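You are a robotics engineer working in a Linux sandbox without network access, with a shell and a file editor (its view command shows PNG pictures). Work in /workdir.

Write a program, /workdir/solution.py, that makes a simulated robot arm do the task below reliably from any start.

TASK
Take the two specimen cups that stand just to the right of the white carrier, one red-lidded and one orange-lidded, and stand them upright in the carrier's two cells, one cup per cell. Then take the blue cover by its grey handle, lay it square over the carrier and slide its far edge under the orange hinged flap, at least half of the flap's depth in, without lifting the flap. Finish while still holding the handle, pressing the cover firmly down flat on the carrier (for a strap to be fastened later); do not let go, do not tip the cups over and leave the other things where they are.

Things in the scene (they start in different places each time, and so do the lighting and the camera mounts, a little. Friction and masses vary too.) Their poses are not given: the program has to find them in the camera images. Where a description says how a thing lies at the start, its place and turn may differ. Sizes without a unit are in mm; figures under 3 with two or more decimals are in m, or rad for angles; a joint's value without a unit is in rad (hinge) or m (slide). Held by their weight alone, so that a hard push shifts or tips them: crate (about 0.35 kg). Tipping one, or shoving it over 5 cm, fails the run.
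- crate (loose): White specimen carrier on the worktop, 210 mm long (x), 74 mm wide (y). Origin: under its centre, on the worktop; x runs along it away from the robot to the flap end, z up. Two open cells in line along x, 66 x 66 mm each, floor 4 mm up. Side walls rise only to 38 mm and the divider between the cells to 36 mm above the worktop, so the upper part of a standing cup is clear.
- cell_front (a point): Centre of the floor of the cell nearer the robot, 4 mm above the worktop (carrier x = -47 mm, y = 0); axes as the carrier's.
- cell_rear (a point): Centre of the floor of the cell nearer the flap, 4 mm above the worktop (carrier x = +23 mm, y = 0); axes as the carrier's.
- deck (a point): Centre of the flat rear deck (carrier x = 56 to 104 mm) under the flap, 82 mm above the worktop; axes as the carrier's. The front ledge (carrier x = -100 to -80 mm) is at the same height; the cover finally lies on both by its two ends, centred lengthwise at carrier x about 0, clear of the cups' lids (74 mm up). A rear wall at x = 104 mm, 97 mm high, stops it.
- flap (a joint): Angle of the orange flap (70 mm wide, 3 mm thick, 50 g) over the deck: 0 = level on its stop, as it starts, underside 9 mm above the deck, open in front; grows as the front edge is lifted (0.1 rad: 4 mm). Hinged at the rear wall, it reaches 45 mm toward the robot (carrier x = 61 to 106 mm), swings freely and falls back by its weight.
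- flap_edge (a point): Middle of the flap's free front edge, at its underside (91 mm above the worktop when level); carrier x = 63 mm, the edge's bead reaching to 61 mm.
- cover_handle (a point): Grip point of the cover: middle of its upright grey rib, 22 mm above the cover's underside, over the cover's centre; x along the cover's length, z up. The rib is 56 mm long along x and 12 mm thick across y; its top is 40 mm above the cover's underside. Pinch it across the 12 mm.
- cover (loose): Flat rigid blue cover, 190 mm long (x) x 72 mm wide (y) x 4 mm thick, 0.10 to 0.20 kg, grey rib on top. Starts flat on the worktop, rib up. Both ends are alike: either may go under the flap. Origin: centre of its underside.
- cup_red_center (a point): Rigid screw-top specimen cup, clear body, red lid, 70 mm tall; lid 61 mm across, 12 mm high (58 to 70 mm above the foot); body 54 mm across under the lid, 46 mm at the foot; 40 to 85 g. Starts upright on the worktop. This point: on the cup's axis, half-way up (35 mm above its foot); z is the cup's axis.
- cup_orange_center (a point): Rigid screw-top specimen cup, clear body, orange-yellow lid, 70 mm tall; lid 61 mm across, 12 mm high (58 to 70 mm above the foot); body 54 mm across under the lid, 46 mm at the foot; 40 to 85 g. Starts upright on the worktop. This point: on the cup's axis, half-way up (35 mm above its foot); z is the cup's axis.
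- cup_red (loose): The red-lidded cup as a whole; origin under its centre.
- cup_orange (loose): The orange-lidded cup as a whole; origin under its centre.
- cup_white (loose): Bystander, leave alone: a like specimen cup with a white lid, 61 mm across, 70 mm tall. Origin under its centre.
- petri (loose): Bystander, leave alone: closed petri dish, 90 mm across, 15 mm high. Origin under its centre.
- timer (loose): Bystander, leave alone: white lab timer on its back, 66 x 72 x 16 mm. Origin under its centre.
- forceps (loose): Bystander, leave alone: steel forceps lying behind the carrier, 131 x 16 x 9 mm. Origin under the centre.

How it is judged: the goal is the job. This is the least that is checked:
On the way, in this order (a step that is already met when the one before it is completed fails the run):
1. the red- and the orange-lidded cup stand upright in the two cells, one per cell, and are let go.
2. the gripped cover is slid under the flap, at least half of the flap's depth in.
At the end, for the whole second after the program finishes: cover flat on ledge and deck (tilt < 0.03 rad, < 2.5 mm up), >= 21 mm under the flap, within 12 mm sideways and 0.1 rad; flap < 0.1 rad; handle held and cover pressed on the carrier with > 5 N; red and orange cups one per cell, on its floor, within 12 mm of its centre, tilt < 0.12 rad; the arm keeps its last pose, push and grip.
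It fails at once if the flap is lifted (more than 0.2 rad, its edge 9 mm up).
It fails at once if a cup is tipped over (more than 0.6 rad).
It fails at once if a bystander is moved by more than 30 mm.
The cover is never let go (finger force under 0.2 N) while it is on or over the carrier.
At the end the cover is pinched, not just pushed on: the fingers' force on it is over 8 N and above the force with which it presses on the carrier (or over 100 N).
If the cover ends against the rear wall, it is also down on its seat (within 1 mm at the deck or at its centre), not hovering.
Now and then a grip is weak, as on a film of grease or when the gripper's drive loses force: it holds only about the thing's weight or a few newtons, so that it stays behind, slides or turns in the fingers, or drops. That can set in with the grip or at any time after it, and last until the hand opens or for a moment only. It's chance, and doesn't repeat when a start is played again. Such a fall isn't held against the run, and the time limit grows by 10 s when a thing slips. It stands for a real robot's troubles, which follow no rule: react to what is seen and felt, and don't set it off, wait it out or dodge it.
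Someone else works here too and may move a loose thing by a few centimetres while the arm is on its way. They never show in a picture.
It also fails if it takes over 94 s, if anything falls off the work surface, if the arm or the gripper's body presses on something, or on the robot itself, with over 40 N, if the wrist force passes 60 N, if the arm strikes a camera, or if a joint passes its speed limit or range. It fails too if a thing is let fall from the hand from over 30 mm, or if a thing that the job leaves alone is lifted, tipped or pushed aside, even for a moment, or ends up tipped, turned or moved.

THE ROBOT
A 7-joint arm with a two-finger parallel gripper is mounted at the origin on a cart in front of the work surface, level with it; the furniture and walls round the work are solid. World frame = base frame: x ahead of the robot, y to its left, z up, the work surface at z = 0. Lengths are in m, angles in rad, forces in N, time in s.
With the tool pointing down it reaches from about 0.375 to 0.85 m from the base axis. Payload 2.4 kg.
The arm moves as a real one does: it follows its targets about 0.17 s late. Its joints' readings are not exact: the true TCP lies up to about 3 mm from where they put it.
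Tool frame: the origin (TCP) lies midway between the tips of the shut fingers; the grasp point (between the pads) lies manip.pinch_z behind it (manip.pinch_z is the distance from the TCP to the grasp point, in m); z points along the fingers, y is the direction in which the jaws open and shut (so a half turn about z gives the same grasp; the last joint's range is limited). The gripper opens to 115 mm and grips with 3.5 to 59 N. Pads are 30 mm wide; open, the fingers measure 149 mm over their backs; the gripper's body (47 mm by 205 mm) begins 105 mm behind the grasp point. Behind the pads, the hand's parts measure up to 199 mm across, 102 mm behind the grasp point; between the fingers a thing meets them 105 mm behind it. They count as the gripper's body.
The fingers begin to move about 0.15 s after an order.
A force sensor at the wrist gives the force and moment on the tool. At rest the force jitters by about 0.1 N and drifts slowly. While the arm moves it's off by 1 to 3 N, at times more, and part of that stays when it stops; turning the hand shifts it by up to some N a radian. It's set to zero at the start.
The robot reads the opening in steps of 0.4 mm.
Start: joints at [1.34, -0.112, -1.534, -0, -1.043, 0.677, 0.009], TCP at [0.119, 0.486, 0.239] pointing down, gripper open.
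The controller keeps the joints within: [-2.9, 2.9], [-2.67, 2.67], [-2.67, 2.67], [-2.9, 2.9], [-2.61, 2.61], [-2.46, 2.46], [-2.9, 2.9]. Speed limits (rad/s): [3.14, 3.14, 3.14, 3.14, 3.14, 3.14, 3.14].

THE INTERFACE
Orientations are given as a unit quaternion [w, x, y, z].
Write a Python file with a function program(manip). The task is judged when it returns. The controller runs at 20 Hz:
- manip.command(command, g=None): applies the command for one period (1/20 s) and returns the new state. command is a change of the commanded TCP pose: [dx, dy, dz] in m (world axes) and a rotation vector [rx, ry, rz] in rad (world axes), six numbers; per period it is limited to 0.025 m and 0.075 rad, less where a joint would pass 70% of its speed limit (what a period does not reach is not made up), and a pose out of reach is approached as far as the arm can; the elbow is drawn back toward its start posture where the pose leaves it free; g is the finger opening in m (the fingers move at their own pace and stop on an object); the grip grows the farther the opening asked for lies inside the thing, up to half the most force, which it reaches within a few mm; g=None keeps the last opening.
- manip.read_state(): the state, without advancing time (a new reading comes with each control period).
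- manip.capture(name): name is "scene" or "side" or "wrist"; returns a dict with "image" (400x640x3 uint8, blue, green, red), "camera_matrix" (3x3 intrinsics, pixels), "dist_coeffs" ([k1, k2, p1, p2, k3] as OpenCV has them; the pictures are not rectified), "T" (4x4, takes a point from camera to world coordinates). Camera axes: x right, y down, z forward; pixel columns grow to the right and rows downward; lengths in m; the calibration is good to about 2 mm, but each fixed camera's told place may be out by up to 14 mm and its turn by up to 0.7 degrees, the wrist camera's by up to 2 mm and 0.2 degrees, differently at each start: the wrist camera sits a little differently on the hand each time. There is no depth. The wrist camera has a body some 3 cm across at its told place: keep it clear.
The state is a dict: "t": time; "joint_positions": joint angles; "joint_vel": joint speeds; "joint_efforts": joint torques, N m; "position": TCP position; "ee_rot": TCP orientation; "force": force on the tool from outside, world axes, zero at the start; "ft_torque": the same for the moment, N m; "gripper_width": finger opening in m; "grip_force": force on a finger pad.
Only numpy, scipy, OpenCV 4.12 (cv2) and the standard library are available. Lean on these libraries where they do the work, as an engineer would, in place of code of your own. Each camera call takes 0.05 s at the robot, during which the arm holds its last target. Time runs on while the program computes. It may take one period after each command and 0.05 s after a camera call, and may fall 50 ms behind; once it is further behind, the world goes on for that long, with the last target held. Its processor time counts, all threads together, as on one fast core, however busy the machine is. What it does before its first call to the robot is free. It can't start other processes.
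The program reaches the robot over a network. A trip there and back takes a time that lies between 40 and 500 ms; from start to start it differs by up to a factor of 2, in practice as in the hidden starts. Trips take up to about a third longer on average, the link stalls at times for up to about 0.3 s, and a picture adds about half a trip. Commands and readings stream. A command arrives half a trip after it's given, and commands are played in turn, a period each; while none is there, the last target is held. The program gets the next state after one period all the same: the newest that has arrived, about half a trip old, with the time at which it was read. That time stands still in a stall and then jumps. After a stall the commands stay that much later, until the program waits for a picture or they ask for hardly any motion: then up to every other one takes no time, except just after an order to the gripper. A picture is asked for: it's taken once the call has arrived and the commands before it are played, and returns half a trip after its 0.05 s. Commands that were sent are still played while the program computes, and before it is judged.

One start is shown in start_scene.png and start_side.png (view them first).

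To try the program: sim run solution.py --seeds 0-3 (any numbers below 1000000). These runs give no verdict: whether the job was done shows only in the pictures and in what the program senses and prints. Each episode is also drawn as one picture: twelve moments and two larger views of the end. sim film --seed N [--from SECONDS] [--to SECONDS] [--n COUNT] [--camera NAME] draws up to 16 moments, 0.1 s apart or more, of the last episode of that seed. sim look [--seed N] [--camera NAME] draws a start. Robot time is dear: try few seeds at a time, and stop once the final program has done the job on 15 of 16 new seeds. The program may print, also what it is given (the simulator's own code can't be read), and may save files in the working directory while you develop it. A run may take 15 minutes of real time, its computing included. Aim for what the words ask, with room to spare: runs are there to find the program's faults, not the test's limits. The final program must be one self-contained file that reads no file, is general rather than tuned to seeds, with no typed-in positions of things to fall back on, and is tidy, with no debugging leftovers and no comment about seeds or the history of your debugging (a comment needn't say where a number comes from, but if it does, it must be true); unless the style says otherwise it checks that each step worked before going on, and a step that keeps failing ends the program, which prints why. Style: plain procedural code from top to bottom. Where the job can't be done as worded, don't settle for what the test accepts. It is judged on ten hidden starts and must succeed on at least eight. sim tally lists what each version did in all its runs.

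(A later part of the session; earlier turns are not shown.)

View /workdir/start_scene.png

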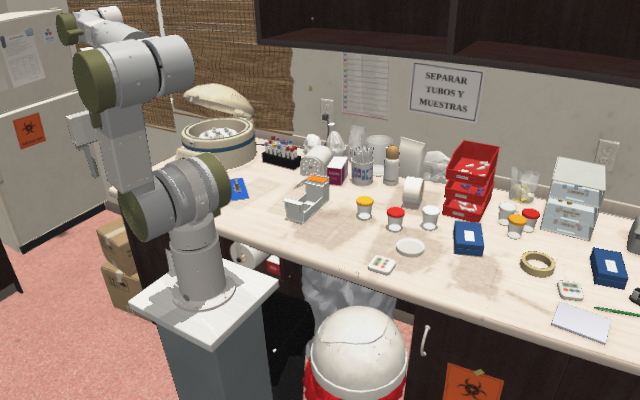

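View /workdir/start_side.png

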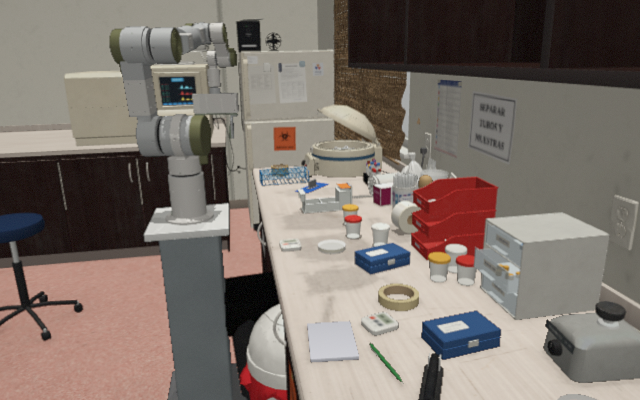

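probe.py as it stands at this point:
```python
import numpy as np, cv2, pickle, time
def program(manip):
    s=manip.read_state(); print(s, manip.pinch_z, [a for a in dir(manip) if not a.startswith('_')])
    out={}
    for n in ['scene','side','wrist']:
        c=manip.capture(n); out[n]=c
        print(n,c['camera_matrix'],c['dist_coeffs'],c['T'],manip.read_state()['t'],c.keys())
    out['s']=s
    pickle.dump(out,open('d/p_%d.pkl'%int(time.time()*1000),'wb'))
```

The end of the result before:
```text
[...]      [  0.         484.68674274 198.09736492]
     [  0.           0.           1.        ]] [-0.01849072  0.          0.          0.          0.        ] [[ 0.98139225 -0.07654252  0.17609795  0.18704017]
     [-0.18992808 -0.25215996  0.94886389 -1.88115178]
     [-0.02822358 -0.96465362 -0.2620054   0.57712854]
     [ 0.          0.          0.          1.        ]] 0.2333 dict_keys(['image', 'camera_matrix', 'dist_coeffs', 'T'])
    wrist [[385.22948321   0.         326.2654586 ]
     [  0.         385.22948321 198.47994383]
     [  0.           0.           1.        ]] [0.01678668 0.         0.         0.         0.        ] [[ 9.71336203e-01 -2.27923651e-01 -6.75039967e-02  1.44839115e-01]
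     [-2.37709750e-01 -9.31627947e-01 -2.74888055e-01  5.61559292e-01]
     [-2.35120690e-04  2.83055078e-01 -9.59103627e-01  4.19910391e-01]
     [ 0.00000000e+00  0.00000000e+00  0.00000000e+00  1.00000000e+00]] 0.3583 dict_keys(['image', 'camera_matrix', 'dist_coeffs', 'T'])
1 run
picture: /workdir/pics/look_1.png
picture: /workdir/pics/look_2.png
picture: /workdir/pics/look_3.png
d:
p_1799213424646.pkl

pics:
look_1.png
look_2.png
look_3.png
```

```bash
cd /workdir; for i in 4 5 6; do sim look --seed $i --camera scene; done; python3 -c "
import cv2,numpy as np,pickle,glob
im=[cv2.imread('pics/look_%d.png'%i) for i in range(1,7)]
print(im[0].shape)
im=[cv2.resize(a[110:310,170:570],None,fx=2,fy=2,interpolation=cv2.INTER_CUBIC) for a in im]
cv2.imwrite('v.png',np.vstack([np.hstack(im[i:i+2]) for i in (0,2,4)]))
o=pickle.load(open(glob.glob('d/p_*')[0],'rb'))
cv2.imwrite('w.png',o['wrist']['image'])
"
```

View /workdir/v.png

View /workdir/w.png

```text
picture: /workdir/pics/look_4.png
picture: /workdir/pics/look_5.png
picture: /workdir/pics/look_6.png
(400, 640, 3)
```

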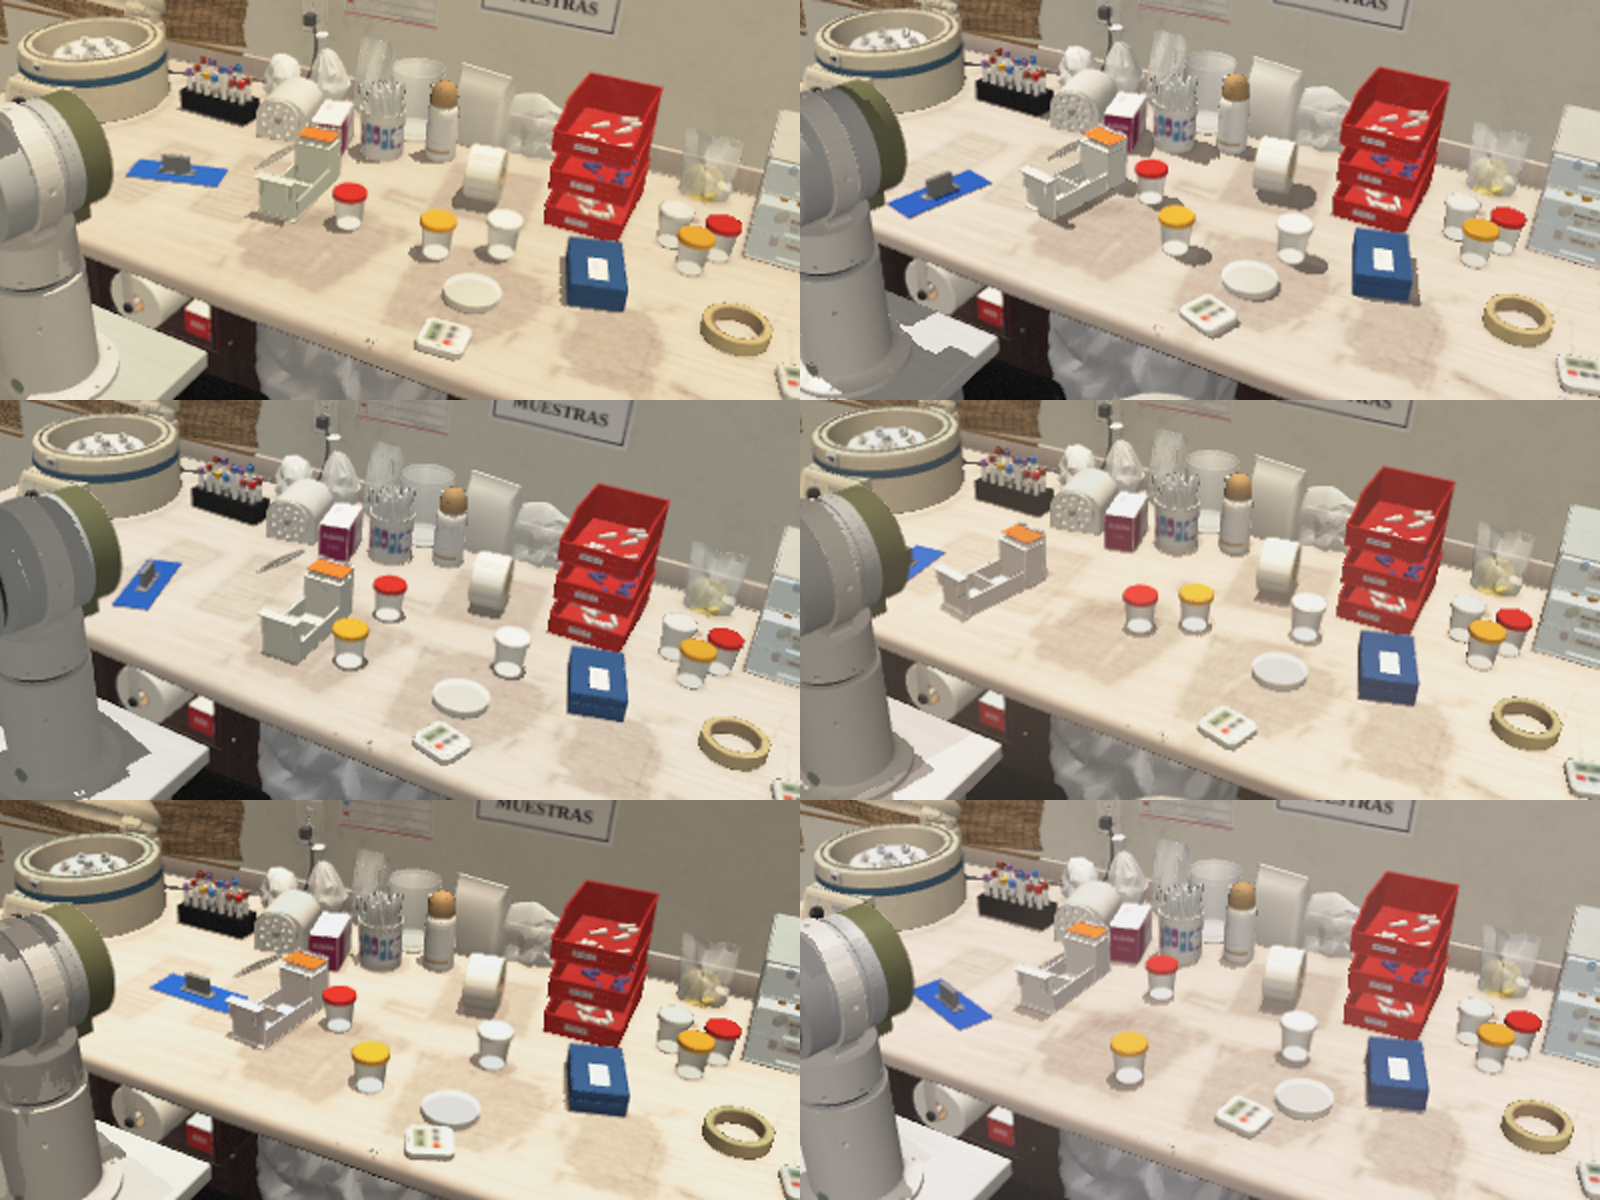

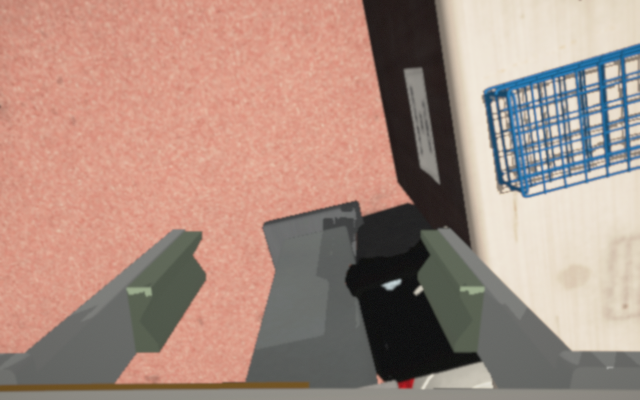

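```bash
cd /workdir; cat > g.py <<'E'
import cv2,numpy as np,pickle,glob
from scipy.spatial.transform import Rotation as R
np.set_printoptions(precision=4,suppress=True)
o=pickle.load(open(sorted(glob.glob('d/p_*'))[0],'rb'))
def ray(c,uv):
    n=cv2.undistortPoints(np.array([[uv]],float),c['camera_matrix'],c['dist_coeffs'])[0,0]
    return c['T'][:3,3],c['T'][:3,:3]@[*n,1]
def bp(c,uv,z):
    p,d=ray(c,uv);return p+d*(z-p[2])/d[2]
def tri(a,b):
    (p,d),(q,e)=ray(o['scene'],a),ray(o['side'],b)
    t=np.linalg.lstsq(np.c_[d,-e],q-p,rcond=None)[0];return p+t[0]*d,q+t[1]*e
c=o['scene']
for n,uv,z in [('flap',(318,180),.094),('or',(365,201),.07),('red',(396,212),.07),('wh',(430,210),.07),('cov',(238,188),0),('far',(517,219),.07),('farw',(507,207),.07),('roll',(412,200),0.02),('box',(338,181),0),('cent',(220,165),0),('wall',(400,165),0),('tray',(462,220),0)]: print(n,bp(c,uv,z))
print(tri((258,44),(349,66)))
s=o['s'];Rt=R.from_quat(s['ee_rot'],scalar_first=True).as_matrix()
T=o['wrist']['T'];print(Rt.T@(T[:3,3]-s['position']),Rt.T@T[:3,:3])
cv2.imwrite('v.png',np.vstack([o['scene']['image'],o['side']['image']]))
E
python3 g.py
```

```text
flap [ 0.6142 -0.0454  0.094 ]
or [ 0.5852 -0.2511  0.07  ]
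red [ 0.5626 -0.3754  0.07  ]
wh [ 0.6254 -0.4727  0.07  ]
cov [0.5685 0.3137 0.    ]
far [ 0.6953 -0.7461  0.07  ]
farw [ 0.7612 -0.7026  0.07  ]
roll [ 0.751  -0.3672  0.02  ]
box [ 0.8047 -0.0267  0.    ]
cent [0.714  0.5396 0.    ]
wall [ 1.0658 -0.1999  0.    ]
tray [ 0.7261 -0.5639  0.    ]
(array([0.7067, 0.2478, 0.5571]), array([0.7116, 0.2466, 0.5767]))
[-0.0824 -0.0077 -0.1914] [[ 0.0004  0.9641  0.2656]
 [-1.      0.0006 -0.0008]
 [-0.001  -0.2656  0.9641]]
```

```bash
cd /workdir; cat > probe.py <<'E'
import numpy as np, cv2, pickle, time
from scipy.spatial.transform import Rotation as R
def tool(yaw,tilt=0):
    return R.from_euler('z',yaw)*R.from_euler('y',np.pi-tilt)
def program(manip):
    log=[];caps=[]
    for i in range(10): s=manip.command([0]*6); log.append((None,None,s))
    st={'p':s['position'].copy(),'R':R.from_quat(s['ee_rot'],scalar_first=True)}
    def move(p,Rg,g=None,v=.25,w=.9,hold=10):
        p=np.array(p,float);d=p-st['p'];r=(Rg*st['R'].inv()).as_rotvec()
        n=max(4,int(np.ceil(1.5*20*max(np.linalg.norm(d)/v,np.linalg.norm(r)/w))))
        u=np.linspace(0,1,n+1);u=np.diff(u*u*(3-2*u))
        for k in list(u)+[0]*hold:
            s=manip.command(np.r_[d*k,r*k],g); st['p']=st['p']+d*k; st['R']=R.from_rotvec(r*k)*st['R']
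            log.append((st['p'],st['R'].as_quat(),s))
        print(s['t'],np.round(s['position']-p,4),np.round((R.from_quat(s['ee_rot'],scalar_first=True)*Rg.inv()).as_rotvec(),4),s['force'].round(2),s['joint_positions'].round(2))
    def cap(n='wrist'):
        c=manip.capture(n);c['s']=manip.command([0]*6);caps.append(c);return c
    cap('scene')
    move([.5,.25,.26],tool(0,.3),v=.35,w=1.2);cap()
    move([.53,-.1,.26],tool(0,.3));cap()
    c=caps[-1]
    def bp(c,uv,z):
        n=cv2.undistortPoints(np.array([[uv]],float),c['camera_matrix'],c['dist_coeffs'])[0,0]
        p,d=c['T'][:3,3],c['T'][:3,:3]@[*n,1];return p+d*(z-p[2])/d[2]
    def find(c,lo,hi,z):
        m=cv2.inRange(cv2.cvtColor(c['image'],cv2.COLOR_BGR2HSV),lo,hi)
        n,l,stt,ce=cv2.connectedComponentsWithStats(m);k=1+np.argmax(stt[1:,4]);return bp(c,ce[k],z)
    f=find(c,(8,150,120),(16,255,255),.094);o=find(c,(18,150,120),(30,255,255),.07);cv=find(caps[1],(103,150,100),(118,255,255),0.004)
    print(f,o,cv)
    move([f[0]-.06,f[1],.2],tool(0));cap()
    move([f[0]-.06,f[1],.13],tool(0));cap()
    move([f[0]-.1,f[1],.13],tool(0));cap()
    move([o[0],o[1],.13],tool(0));cap()
    move([o[0],o[1],.09],tool(0),g=.085);cap()
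    move([o[0],o[1],.16],tool(0),hold=0)
    move([cv[0],cv[1],.16],tool(0));cap()
    move([cv[0],cv[1],.08],tool(0),g=.05);cap()
    pickle.dump((log,caps),open('d/q_%d.pkl'%int(time.time()*1000),'wb'))
E
sim run probe.py --seeds 0; python3 -c "
import cv2,numpy as np,pickle,glob
log,caps=pickle.load(open(sorted(glob.glob('d/q_*'))[-1],'rb'))
im=[c['image'] for c in caps]
cv2.imwrite('v.png',np.vstack([np.hstack(im[i:i+2]) for i in (0,2,4,6,8)]))
"
```

View /workdir/v.png

```text
seed 0: ran (18.04 s)
  peaks (forces smoothed over 0.04 s; joint_speed as a share of its limit): {'wrist_N': 2.87, 'joint_speed': 0.4}
  printed:
    3.1333 [0.0015 0.0063 0.009 ] [-0.0014 -0.0191  0.0003] [ 0.5  -0.7  -0.43] [ 0.64 -0.25 -1.65 -0.19 -0.98  0.5   0.63]
    5.9833 [0.0021 0.0065 0.0091] [-0.0013 -0.0199  0.0001] [ 0.44 -0.73 -0.18] [-0.23 -0.36 -1.73  0.07 -1.01  0.45 -0.23]
    [ 0.67852699 -0.10319218  0.094     ] [ 0.44143142 -0.1420537   0.07      ] [0.54402114 0.18745413 0.004     ]
    7.3333 [0.0024 0.0054 0.0086] [ 0.0001 -0.0206 -0.0017] [ 0.77 -1.04 -0.66] [-0.15  0.23 -1.27  0.   -0.89  0.74 -0.15]
    8.475 [0.0026 0.006  0.01  ] [-0.0016 -0.0207 -0.0002] [ 0.2  -0.9  -0.32] [-0.15  0.25 -1.37  0.   -0.85  0.65 -0.15]
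    9.4333 [0.0027 0.0067 0.0081] [-0.0015 -0.019   0.0009] [ 0.56 -0.76 -0.29] [-0.16  0.15 -1.48  0.   -0.89  0.6  -0.16]
    11.0833 [0.0026 0.006  0.0091] [-0.0017 -0.02    0.0002] [ 0.65 -0.95 -0.67] [-0.29 -0.2  -1.81  0.   -1.03  0.49 -0.29]
    12.0417 [0.0026 0.0062 0.0101] [-0.0013 -0.021  -0.0002] [ 0.58 -0.87 -0.47] [-0.29 -0.18 -1.86  0.   -1.    0.44 -0.29]
    12.6667 [ 0.0026  0.0061 -0.0262] [-0.0007 -0.0187  0.0002] [-0.35 -1.62 -0.53] [-0.29 -0.2  -1.81  0.   -1.02  0.49 -0.29]
    15.2667 [0.0021 0.0056 0.0093] [-0.0014 -0.0198 -0.0008] [ 0.36 -0.98 -0.34] [ 0.35  0.1  -1.47 -0.01 -0.92  0.64  0.36]
    16.4 [0.003  0.0064 0.0103] [-0.0008 -0.0214 -0.0001] [-0.11 -1.13 -0.24] [ 0.35  0.16 -1.57 -0.01 -0.86  0.54  0.36]
seed 0 drawn, picture: /workdir/pics/film_2_0.png
1 run
```

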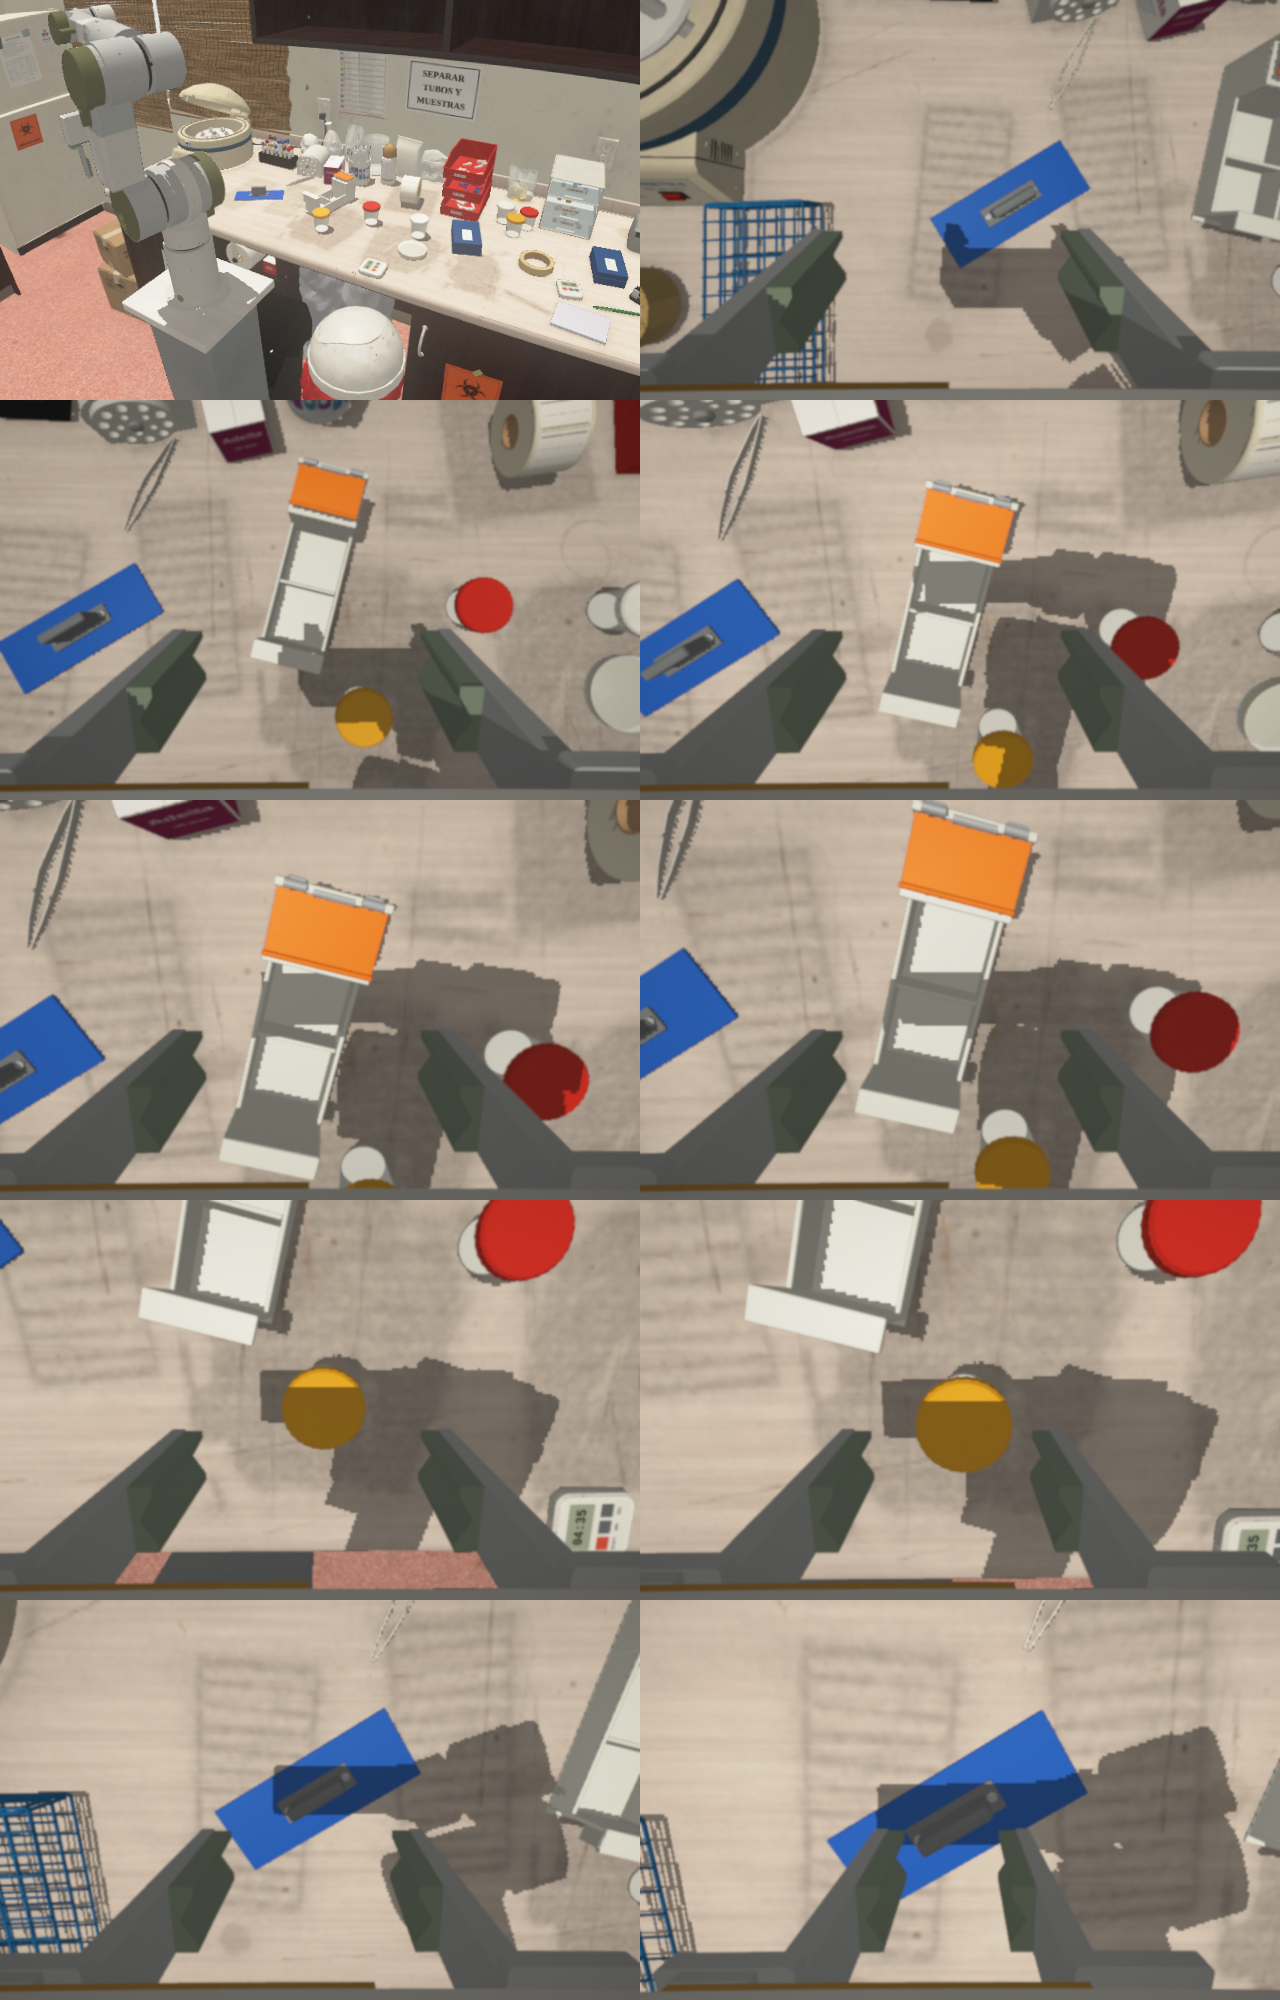

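```bash
cd /workdir; cat > g.py <<'E'
import cv2,numpy as np,pickle,glob
from scipy.spatial.transform import Rotation as R
np.set_printoptions(precision=4,suppress=True,linewidth=200)
log,caps=pickle.load(open(sorted(glob.glob('d/q_*'))[-1],'rb'))
for i,(p,q,s) in enumerate(log):
    if i<14 or 135<i<215: print(i,round(s['t'],3),p,s['position'],R.from_quat(s['ee_rot'],scalar_first=True).as_matrix()[:2,2],s['force'].round(2),s['gripper_width'])
for c in caps[1:]:
    s=c['s'];Rt=R.from_quat(s['ee_rot'],scalar_first=True).as_matrix()
    T=c['T'];print(Rt.T@(T[:3,3]-s['position']),R.from_matrix(Rt.T@T[:3,:3]).as_rotvec())
for k,uv in [(5,(330,60)),(5,(560,230)),(5,(370,370)),(6,(320,178)),(6,(530,20)),(8,(380,140)),(8,(380,180)),(5,(270,310)),(5,(100,300)),(5,(450,200)),(5,(300,200)),(2,(630,30)),(1,(20,300)),(1,(760-640,60))]:
    print(k,uv,caps[k]['image'][uv[1],uv[0]],cv2.cvtColor(caps[k]['image'],cv2.COLOR_BGR2HSV)[uv[1],uv[0]])
a=cv2.resize(caps[4]['image'][50:400,180:440],None,fx=3,fy=3,interpolation=cv2.INTER_CUBIC)
b=cv2.resize(caps[5]['image'][0:350,180:440],None,fx=3,fy=3,interpolation=cv2.INTER_CUBIC)
d=cv2.resize(caps[9]['image'][50:400,180:460],None,fx=3,fy=3,interpolation=cv2.INTER_CUBIC)
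cv2.imwrite('v.png',np.hstack([a,b,d]))
E
python3 g.py
```

View /workdir/v.png

View /workdir/pics/film_2_0.png

```text
0 0.025 None [0.1166 0.4796 0.2294] [-0.006  -0.0189] [ 0.33 -0.48 -0.41] 0.11534
1 0.075 None [0.1165 0.4793 0.229 ] [-0.0063 -0.0197] [ 0.   -0.51 -1.22] 0.11534
2 0.117 None [0.1167 0.4799 0.2298] [-0.0057 -0.0178] [-0.11 -0.06 -0.09] 0.11534
3 0.175 None [0.1168 0.4802 0.2302] [-0.0054 -0.017 ] [-0.11  0.56  0.46] 0.11534
4 0.225 None [0.1165 0.4795 0.2294] [-0.006 -0.019] [-0.47 -0.14 -1.07] 0.11534
5 0.267 None [0.1165 0.4794 0.2292] [-0.0061 -0.0193] [-0.32 -0.58 -1.36] 0.11534
6 0.267 None [0.1165 0.4794 0.2292] [-0.0061 -0.0193] [-0.32 -0.58 -1.36] 0.11534
7 0.367 None [0.1167 0.4801 0.2301] [-0.0055 -0.0173] [-0.46  0.09  0.13] 0.11534
8 0.417 None [0.1166 0.4796 0.2295] [-0.0059 -0.0187] [-0.66 -0.47 -0.79] 0.11534
9 0.467 None [0.1166 0.4796 0.2294] [-0.006  -0.0189] [-0.32 -0.45 -0.92] 0.11534
10 0.717 [0.1173 0.4791 0.2294] [0.1167 0.48   0.2299] [-0.0056 -0.0177] [-0.32 -0.15 -0.27] 0.11534
11 0.783 [0.1195 0.4778 0.2296] [0.1166 0.4798 0.2297] [-0.0058 -0.0182] [-0.54  0.02 -0.51] 0.11534
12 0.833 [0.123  0.4757 0.2299] [0.1166 0.4796 0.2295] [-0.0059 -0.0187] [-0.25 -0.21 -0.66] 0.11534
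13 0.875 [0.1279 0.4728 0.2303] [0.1166 0.4798 0.2296] [-0.0058 -0.0183] [-0.12 -0.07 -0.6 ] 0.11534
136 7.633 [ 0.6185 -0.1032  0.1912] [ 0.6204 -0.0969  0.2085] [ 0.0189 -0.0008] [ 0.54 -0.79 -0.67] 0.11534
137 7.683 [ 0.6185 -0.1032  0.1819] [ 0.6206 -0.097   0.2088] [ 0.0194 -0.001 ] [ 0.38 -0.8  -0.27] 0.11534
138 7.733 [ 0.6185 -0.1032  0.1708] [ 0.6207 -0.097   0.2088] [ 0.0195 -0.0011] [ 0.48 -0.52 -0.36] 0.11534
139 7.783 [ 0.6185 -0.1032  0.1592] [ 0.6213 -0.0971  0.2084] [ 0.0211 -0.0014] [ 0.32 -0.13  0.16] 0.11534
140 7.833 [ 0.6185 -0.1032  0.1481] [ 0.6233 -0.0976  0.2062] [ 0.0274 -0.0028] [ 0.63 -0.42  1.85] 0.11534
141 7.875 [ 0.6185 -0.1032  0.1388] [ 0.6247 -0.0978  0.2014] [ 0.0314 -0.0035] [ 1.39 -0.02  2.66] 0.11534
142 7.925 [ 0.6185 -0.1032  0.1324] [ 0.6244 -0.0977  0.1918] [ 0.0304 -0.0032] [0.53 0.93 2.68] 0.11534
143 7.983 [ 0.6185 -0.1032  0.13  ] [ 0.6223 -0.0973  0.1772] [ 0.0242 -0.0021] [-1.1  -1.31 -0.3 ] 0.11534
144 8.033 [ 0.6185 -0.1032  0.13  ] [ 0.6203 -0.097   0.1646] [ 0.0186 -0.0012] [ 0.18 -1.51 -1.99] 0.11534
145 8.075 [ 0.6185 -0.1032  0.13  ] [ 0.6191 -0.0968  0.1555] [ 0.0152 -0.0006] [ 0.23  0.36 -2.16] 0.11534
146 8.133 [ 0.6185 -0.1032  0.13  ] [ 0.6181 -0.0966  0.1461] [ 0.0125 -0.0002] [-0.2  -1.11 -2.28] 0.11534
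147 8.183 [ 0.6185 -0.1032  0.13  ] [ 0.6181 -0.0967  0.1418] [ 0.0125 -0.0002] [-0.04 -0.37 -1.8 ] 0.11534
148 8.233 [ 0.6185 -0.1032  0.13  ] [ 0.619  -0.0968  0.1404] [ 0.015  -0.0007] [ 0.13 -0.78 -0.67] 0.11534
149 8.283 [ 0.6185 -0.1032  0.13  ] [ 0.6204 -0.097   0.1406] [ 0.0187 -0.0013] [ 0.75 -0.78 -0.65] 0.11534
150 8.333 [ 0.6185 -0.1032  0.13  ] [ 0.6215 -0.0972  0.1409] [ 0.0213 -0.0017] [ 0.7  -1.55  0.29] 0.11534
151 8.383 [ 0.6185 -0.1032  0.13  ] [ 0.6217 -0.0973  0.1407] [ 0.0219 -0.0018] [ 0.42 -1.    0.12] 0.11534
152 8.417 [ 0.6185 -0.1032  0.13  ] [ 0.6214 -0.0972  0.1404] [ 0.0213 -0.0017] [ 0.21 -0.91 -0.17] 0.11534
153 8.475 [ 0.6185 -0.1032  0.13  ] [ 0.6211 -0.0972  0.14  ] [ 0.0207 -0.0016] [ 0.2  -0.9  -0.32] 0.11534
154 8.733 [ 0.6144 -0.1032  0.13  ] [ 0.6211 -0.0972  0.1396] [ 0.0208 -0.0016] [ 0.58 -0.83 -0.24] 0.11534
155 8.783 [ 0.6044 -0.1032  0.13  ] [ 0.6211 -0.0972  0.1396] [ 0.0208 -0.0016] [ 0.55 -0.75 -0.32] 0.11534
156 8.825 [ 0.5926 -0.1032  0.13  ] [ 0.6212 -0.0972  0.1394] [ 0.0214 -0.0018] [ 0.59 -0.73 -0.13] 0.11534
157 8.883 [ 0.5827 -0.1032  0.13  ] [ 0.6205 -0.0972  0.1375] [ 0.0232 -0.002 ] [ 2.78 -1.14 -0.18] 0.11534
158 8.933 [ 0.5785 -0.1032  0.13  ] [ 0.6148 -0.0964  0.135 ] [ 0.0195 -0.0014] [ 0.5  -1.19 -0.8 ] 0.11534
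159 8.983 [ 0.5785 -0.1032  0.13  ] [ 0.6058 -0.0949  0.134 ] [ 0.0142 -0.0004] [-0.03 -1.02 -0.45] 0.11534
160 9.033 [ 0.5785 -0.1032  0.13  ] [ 0.5976 -0.0941  0.1349] [ 0.0138 -0.0004] [-0.27 -1.31  0.94] 0.11534
161 9.083 [ 0.5785 -0.1032  0.13  ] [ 0.5912 -0.0942  0.1367] [ 0.0155 -0.001 ] [-1.78 -1.64  0.37] 0.11534
162 9.133 [ 0.5785 -0.1032  0.13  ] [ 0.5873 -0.0943  0.138 ] [ 0.018  -0.0014] [-0.11 -1.07  0.46] 0.11534
163 9.175 [ 0.5785 -0.1032  0.13  ] [ 0.5854 -0.0943  0.1385] [ 0.0195 -0.0015] [ 0.08 -0.64 -0.12] 0.11534
164 9.233 [ 0.5785 -0.1032  0.13  ] [ 0.5835 -0.0949  0.1385] [ 0.0199 -0.0016] [ 0.06 -0.72 -0.49] 0.11534
165 9.283 [ 0.5785 -0.1032  0.13  ] [ 0.5825 -0.0954  0.1383] [ 0.0196 -0.0016] [ 0.44 -0.98 -0.2 ] 0.11534
166 9.333 [ 0.5785 -0.1032  0.13  ] [ 0.5819 -0.0958  0.1381] [ 0.0192 -0.0015] [ 0.67 -0.76 -0.59] 0.11534
167 9.383 [ 0.5785 -0.1032  0.13  ] [ 0.5815 -0.0962  0.138 ] [ 0.019  -0.0015] [ 0.64 -0.73 -0.42] 0.11534
168 9.433 [ 0.5785 -0.1032  0.13  ] [ 0.5812 -0.0965  0.1381] [ 0.019  -0.0015] [ 0.56 -0.76 -0.29] 0.11534
169 9.733 [ 0.5773 -0.1035  0.13  ] [ 0.5808 -0.0973  0.1389] [ 0.0197 -0.0017] [ 0.5  -0.91 -0.52] 0.11534
170 9.783 [ 0.5738 -0.1045  0.13  ] [ 0.5808 -0.0973  0.139 ] [ 0.0197 -0.0017] [ 0.5  -0.98 -0.5 ] 0.11534
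171 9.833 [ 0.5684 -0.1061  0.13  ] [ 0.5807 -0.0973  0.139 ] [ 0.0198 -0.0017] [ 0.72 -0.93 -0.32] 0.11534
172 9.883 [ 0.5612 -0.1081  0.13  ] [ 0.5803 -0.0974  0.1389] [ 0.0203 -0.0017] [ 0.98 -0.96 -0.49] 0.11534
173 9.933 [ 0.5527 -0.1105  0.13  ] [ 0.5788 -0.0979  0.1387] [ 0.0205 -0.0017] [ 0.96 -0.27 -0.69] 0.11534
174 9.975 [ 0.543  -0.1133  0.13  ] [ 0.5761 -0.0986  0.1385] [ 0.0201 -0.0016] [ 0.28 -0.15 -0.69] 0.11534
175 10.033 [ 0.5325 -0.1163  0.13  ] [ 0.5704 -0.1002  0.1385] [ 0.0194 -0.0016] [ 1.66  0.96 -1.64] 0.11534
176 10.083 [ 0.5214 -0.1194  0.13  ] [ 0.5639 -0.102   0.1387] [ 0.0193 -0.0017] [ 1.55  0.05 -0.54] 0.11534
177 10.117 [ 0.51   -0.1226  0.13  ] [ 0.5589 -0.1036  0.1389] [ 0.0194 -0.0018] [ 2.09 -0.69 -1.55] 0.11534
178 10.183 [ 0.4986 -0.1258  0.13  ] [ 0.5476 -0.1071  0.1395] [ 0.0201 -0.0022] [ 0.77  0.5  -0.49] 0.11534
179 10.225 [ 0.4875 -0.129   0.13  ] [ 0.5396 -0.1095  0.1398] [ 0.0204 -0.0024] [-0.73  0.41  0.02] 0.11534
180 10.283 [ 0.477 -0.132  0.13 ] [ 0.5274 -0.1131  0.1402] [ 0.0206 -0.0027] [-0.09 -1.43 -0.57] 0.11534
181 10.333 [ 0.4673 -0.1347  0.13  ] [ 0.5166 -0.1164  0.1405] [ 0.0208 -0.003 ] [ 1.3  -1.25 -1.23] 0.11534
182 10.383 [ 0.4587 -0.1371  0.13  ] [ 0.5056 -0.1196  0.1408] [ 0.021  -0.0033] [ 0.42 -0.88 -1.07] 0.11534
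183 10.425 [ 0.4516 -0.1392  0.13  ] [ 0.4966 -0.1223  0.141 ] [ 0.0212 -0.0036] [ 0.7  -0.7  -0.18] 0.11534
184 10.475 [ 0.4461 -0.1407  0.13  ] [ 0.4861 -0.1254  0.1412] [ 0.0214 -0.0039] [ 0.93 -0.83  0.13] 0.11534
185 10.533 [ 0.4427 -0.1417  0.13  ] [ 0.4747 -0.1287  0.1414] [ 0.0216 -0.0043] [ 0.67 -1.43  0.34] 0.11534
186 10.583 [ 0.4414 -0.1421  0.13  ] [ 0.466  -0.1312  0.1416] [ 0.0218 -0.0046] [-0.27 -1.32  0.38] 0.11534
187 10.633 [ 0.4414 -0.1421  0.13  ] [ 0.4586 -0.1333  0.1417] [ 0.0218 -0.0048] [ 0.58 -2.46 -0.27] 0.11534
188 10.683 [ 0.4414 -0.1421  0.13  ] [ 0.453  -0.135   0.1418] [ 0.0221 -0.0051] [ 0.32 -1.31  0.87] 0.11534
189 10.733 [ 0.4414 -0.1421  0.13  ] [ 0.4491 -0.1361  0.1417] [ 0.0224 -0.0051] [-0.09 -1.69 -0.11] 0.11534
190 10.767 [ 0.4414 -0.1421  0.13  ] [ 0.4476 -0.1364  0.1415] [ 0.0228 -0.0048] [-0.71 -1.4   0.15] 0.11534
191 10.833 [ 0.4414 -0.1421  0.13  ] [ 0.4458 -0.1364  0.1408] [ 0.0226 -0.0036] [ 0.09 -1.12 -0.49] 0.11534
192 10.875 [ 0.4414 -0.1421  0.13  ] [ 0.4451 -0.1364  0.1402] [ 0.0219 -0.003 ] [ 0.18 -1.04 -0.32] 0.11534
193 10.933 [ 0.4414 -0.1421  0.13  ] [ 0.4444 -0.1362  0.1396] [ 0.0208 -0.0024] [ 0.55 -1.11 -0.78] 0.11534
194 10.983 [ 0.4414 -0.1421  0.13  ] [ 0.4441 -0.1361  0.1393] [ 0.0202 -0.002 ] [ 0.67 -0.83 -0.66] 0.11534
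195 11.025 [ 0.4414 -0.1421  0.13  ] [ 0.444  -0.136   0.1392] [ 0.02   -0.0018] [ 0.49 -0.78 -0.47] 0.11534
196 11.083 [ 0.4414 -0.1421  0.13  ] [ 0.444  -0.136   0.1391] [ 0.02   -0.0017] [ 0.65 -0.95 -0.67] 0.11534
197 11.342 [ 0.4414 -0.1421  0.1258] [ 0.4437 -0.1359  0.1388] [ 0.0196 -0.0013] [ 0.42 -0.74 -0.8 ] 0.11534
198 11.392 [ 0.4414 -0.1421  0.1159] [ 0.4437 -0.1359  0.139 ] [ 0.0198 -0.0014] [ 0.33 -0.87 -0.51] 0.11534
199 11.442 [ 0.4414 -0.1421  0.1041] [ 0.4438 -0.136   0.139 ] [ 0.0201 -0.0016] [ 0.66 -1.07 -0.41] 0.11534
200 11.492 [ 0.4414 -0.1421  0.0942] [ 0.4437 -0.136   0.138 ] [ 0.0207 -0.0018] [ 0.4  -0.63 -0.32] 0.11534
201 11.533 [ 0.4414 -0.1421  0.09  ] [ 0.4437 -0.1361  0.1355] [ 0.0221 -0.0023] [-0.23 -1.12  0.81] 0.11388
202 11.592 [ 0.4414 -0.1421  0.09  ] [ 0.4449 -0.1364  0.1285] [ 0.0258 -0.0034] [ 0.16 -0.37  1.59] 0.108405
203 11.642 [ 0.4414 -0.1421  0.09  ] [ 0.4449 -0.1364  0.1194] [ 0.0253 -0.0031] [ 1.65 -2.13  1.79] 0.10293
204 11.692 [ 0.4414 -0.1421  0.09  ] [ 0.4423 -0.1355  0.11  ] [ 0.0186 -0.0009] [ 0.09 -2.35 -0.77] 0.09672499999999999
205 11.733 [ 0.4414 -0.1421  0.09  ] [ 0.4403 -0.1347  0.1043] [0.0135 0.0011] [ 0.64 -1.42 -2.02] 0.091615
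206 11.783 [ 0.4414 -0.1421  0.09  ] [ 0.4401 -0.1346  0.101 ] [0.0128 0.0013] [ 0.07 -1.08 -1.55] 0.087235
207 11.833 [ 0.4414 -0.1421  0.09  ] [ 0.4419 -0.1353  0.1003] [0.0164 0.0001] [ 0.15 -1.25 -0.95] 0.08577499999999999
208 11.892 [ 0.4414 -0.1421  0.09  ] [ 0.4436 -0.1358  0.1004] [ 0.0202 -0.0011] [ 1.14 -1.45 -0.66] 0.08541
209 11.942 [ 0.4414 -0.1421  0.09  ] [ 0.444  -0.1359  0.1004] [ 0.0211 -0.0014] [ 0.95 -0.72 -0.33] 0.085045
210 11.983 [ 0.4414 -0.1421  0.09  ] [ 0.4439 -0.1359  0.1002] [ 0.0208 -0.0013] [ 0.7  -0.82 -0.44] 0.085045
211 12.042 [ 0.4414 -0.1421  0.09  ] [ 0.444  -0.1359  0.1001] [ 0.021  -0.0013] [ 0.58 -0.87 -0.47] 0.085045
212 12.258 [ 0.4414 -0.1421  0.0924] [ 0.4438 -0.1358  0.0994] [ 0.0204 -0.0012] [ 0.61 -0.62 -0.47] 0.085045
213 12.317 [ 0.4414 -0.1421  0.0988] [ 0.4438 -0.1358  0.0993] [ 0.0203 -0.0011] [ 0.58 -0.7  -0.58] 0.085045
214 12.367 [ 0.4414 -0.1421  0.1081] [ 0.4438 -0.1358  0.0993] [ 0.0202 -0.0011] [ 0.56 -0.67 -0.53] 0.085045
[-0.0824 -0.0077 -0.1922] [-0.2092  0.2107 -1.5603]
[-0.0825 -0.0076 -0.1922] [-0.2089  0.2105 -1.5603]
[-0.0824 -0.0082 -0.1917] [-0.2102  0.2104 -1.5594]
[-0.0826 -0.0078 -0.1925] [-0.2087  0.2104 -1.5601]
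[-0.0828 -0.0075 -0.1919] [-0.2091  0.2107 -1.5604]
[-0.0827 -0.0077 -0.1924] [-0.2086  0.2105 -1.5602]
[-0.0827 -0.0078 -0.1926] [-0.2084  0.2103 -1.5601]
[-0.0826 -0.0079 -0.1923] [-0.2089  0.2104 -1.5599]
[-0.0827 -0.0077 -0.1924] [-0.2088  0.2103 -1.5601]
5 (330, 60) [ 52 141 239] [ 14 200 239]
5 (560, 230) [ 22  28 108] [  2 203 108]
5 (370, 370) [ 24  87 121] [ 19 204 121]
6 (320, 178) [ 40 170 230] [ 21 211 230]
6 (530, 20) [ 35  45 197] [  2 210 197]
8 (380, 140) [183  99  47] [109 190 183]
8 (380, 180) [100  57  28] [108 184 100]
5 (270, 310) [206 219 221] [ 26  17 221]
5 (100, 300) [83 85 85] [30  6 85]
5 (450, 200) [ 88  96 104] [ 15  39 104]
5 (300, 200) [115 124 124] [ 30  19 124]
2 (630, 30) [21 24 95] [  1 199  95]
1 (20, 300) [44 68 81] [ 19 116  81]
1 (120, 60) [52 43 30] [102 108  52]
```

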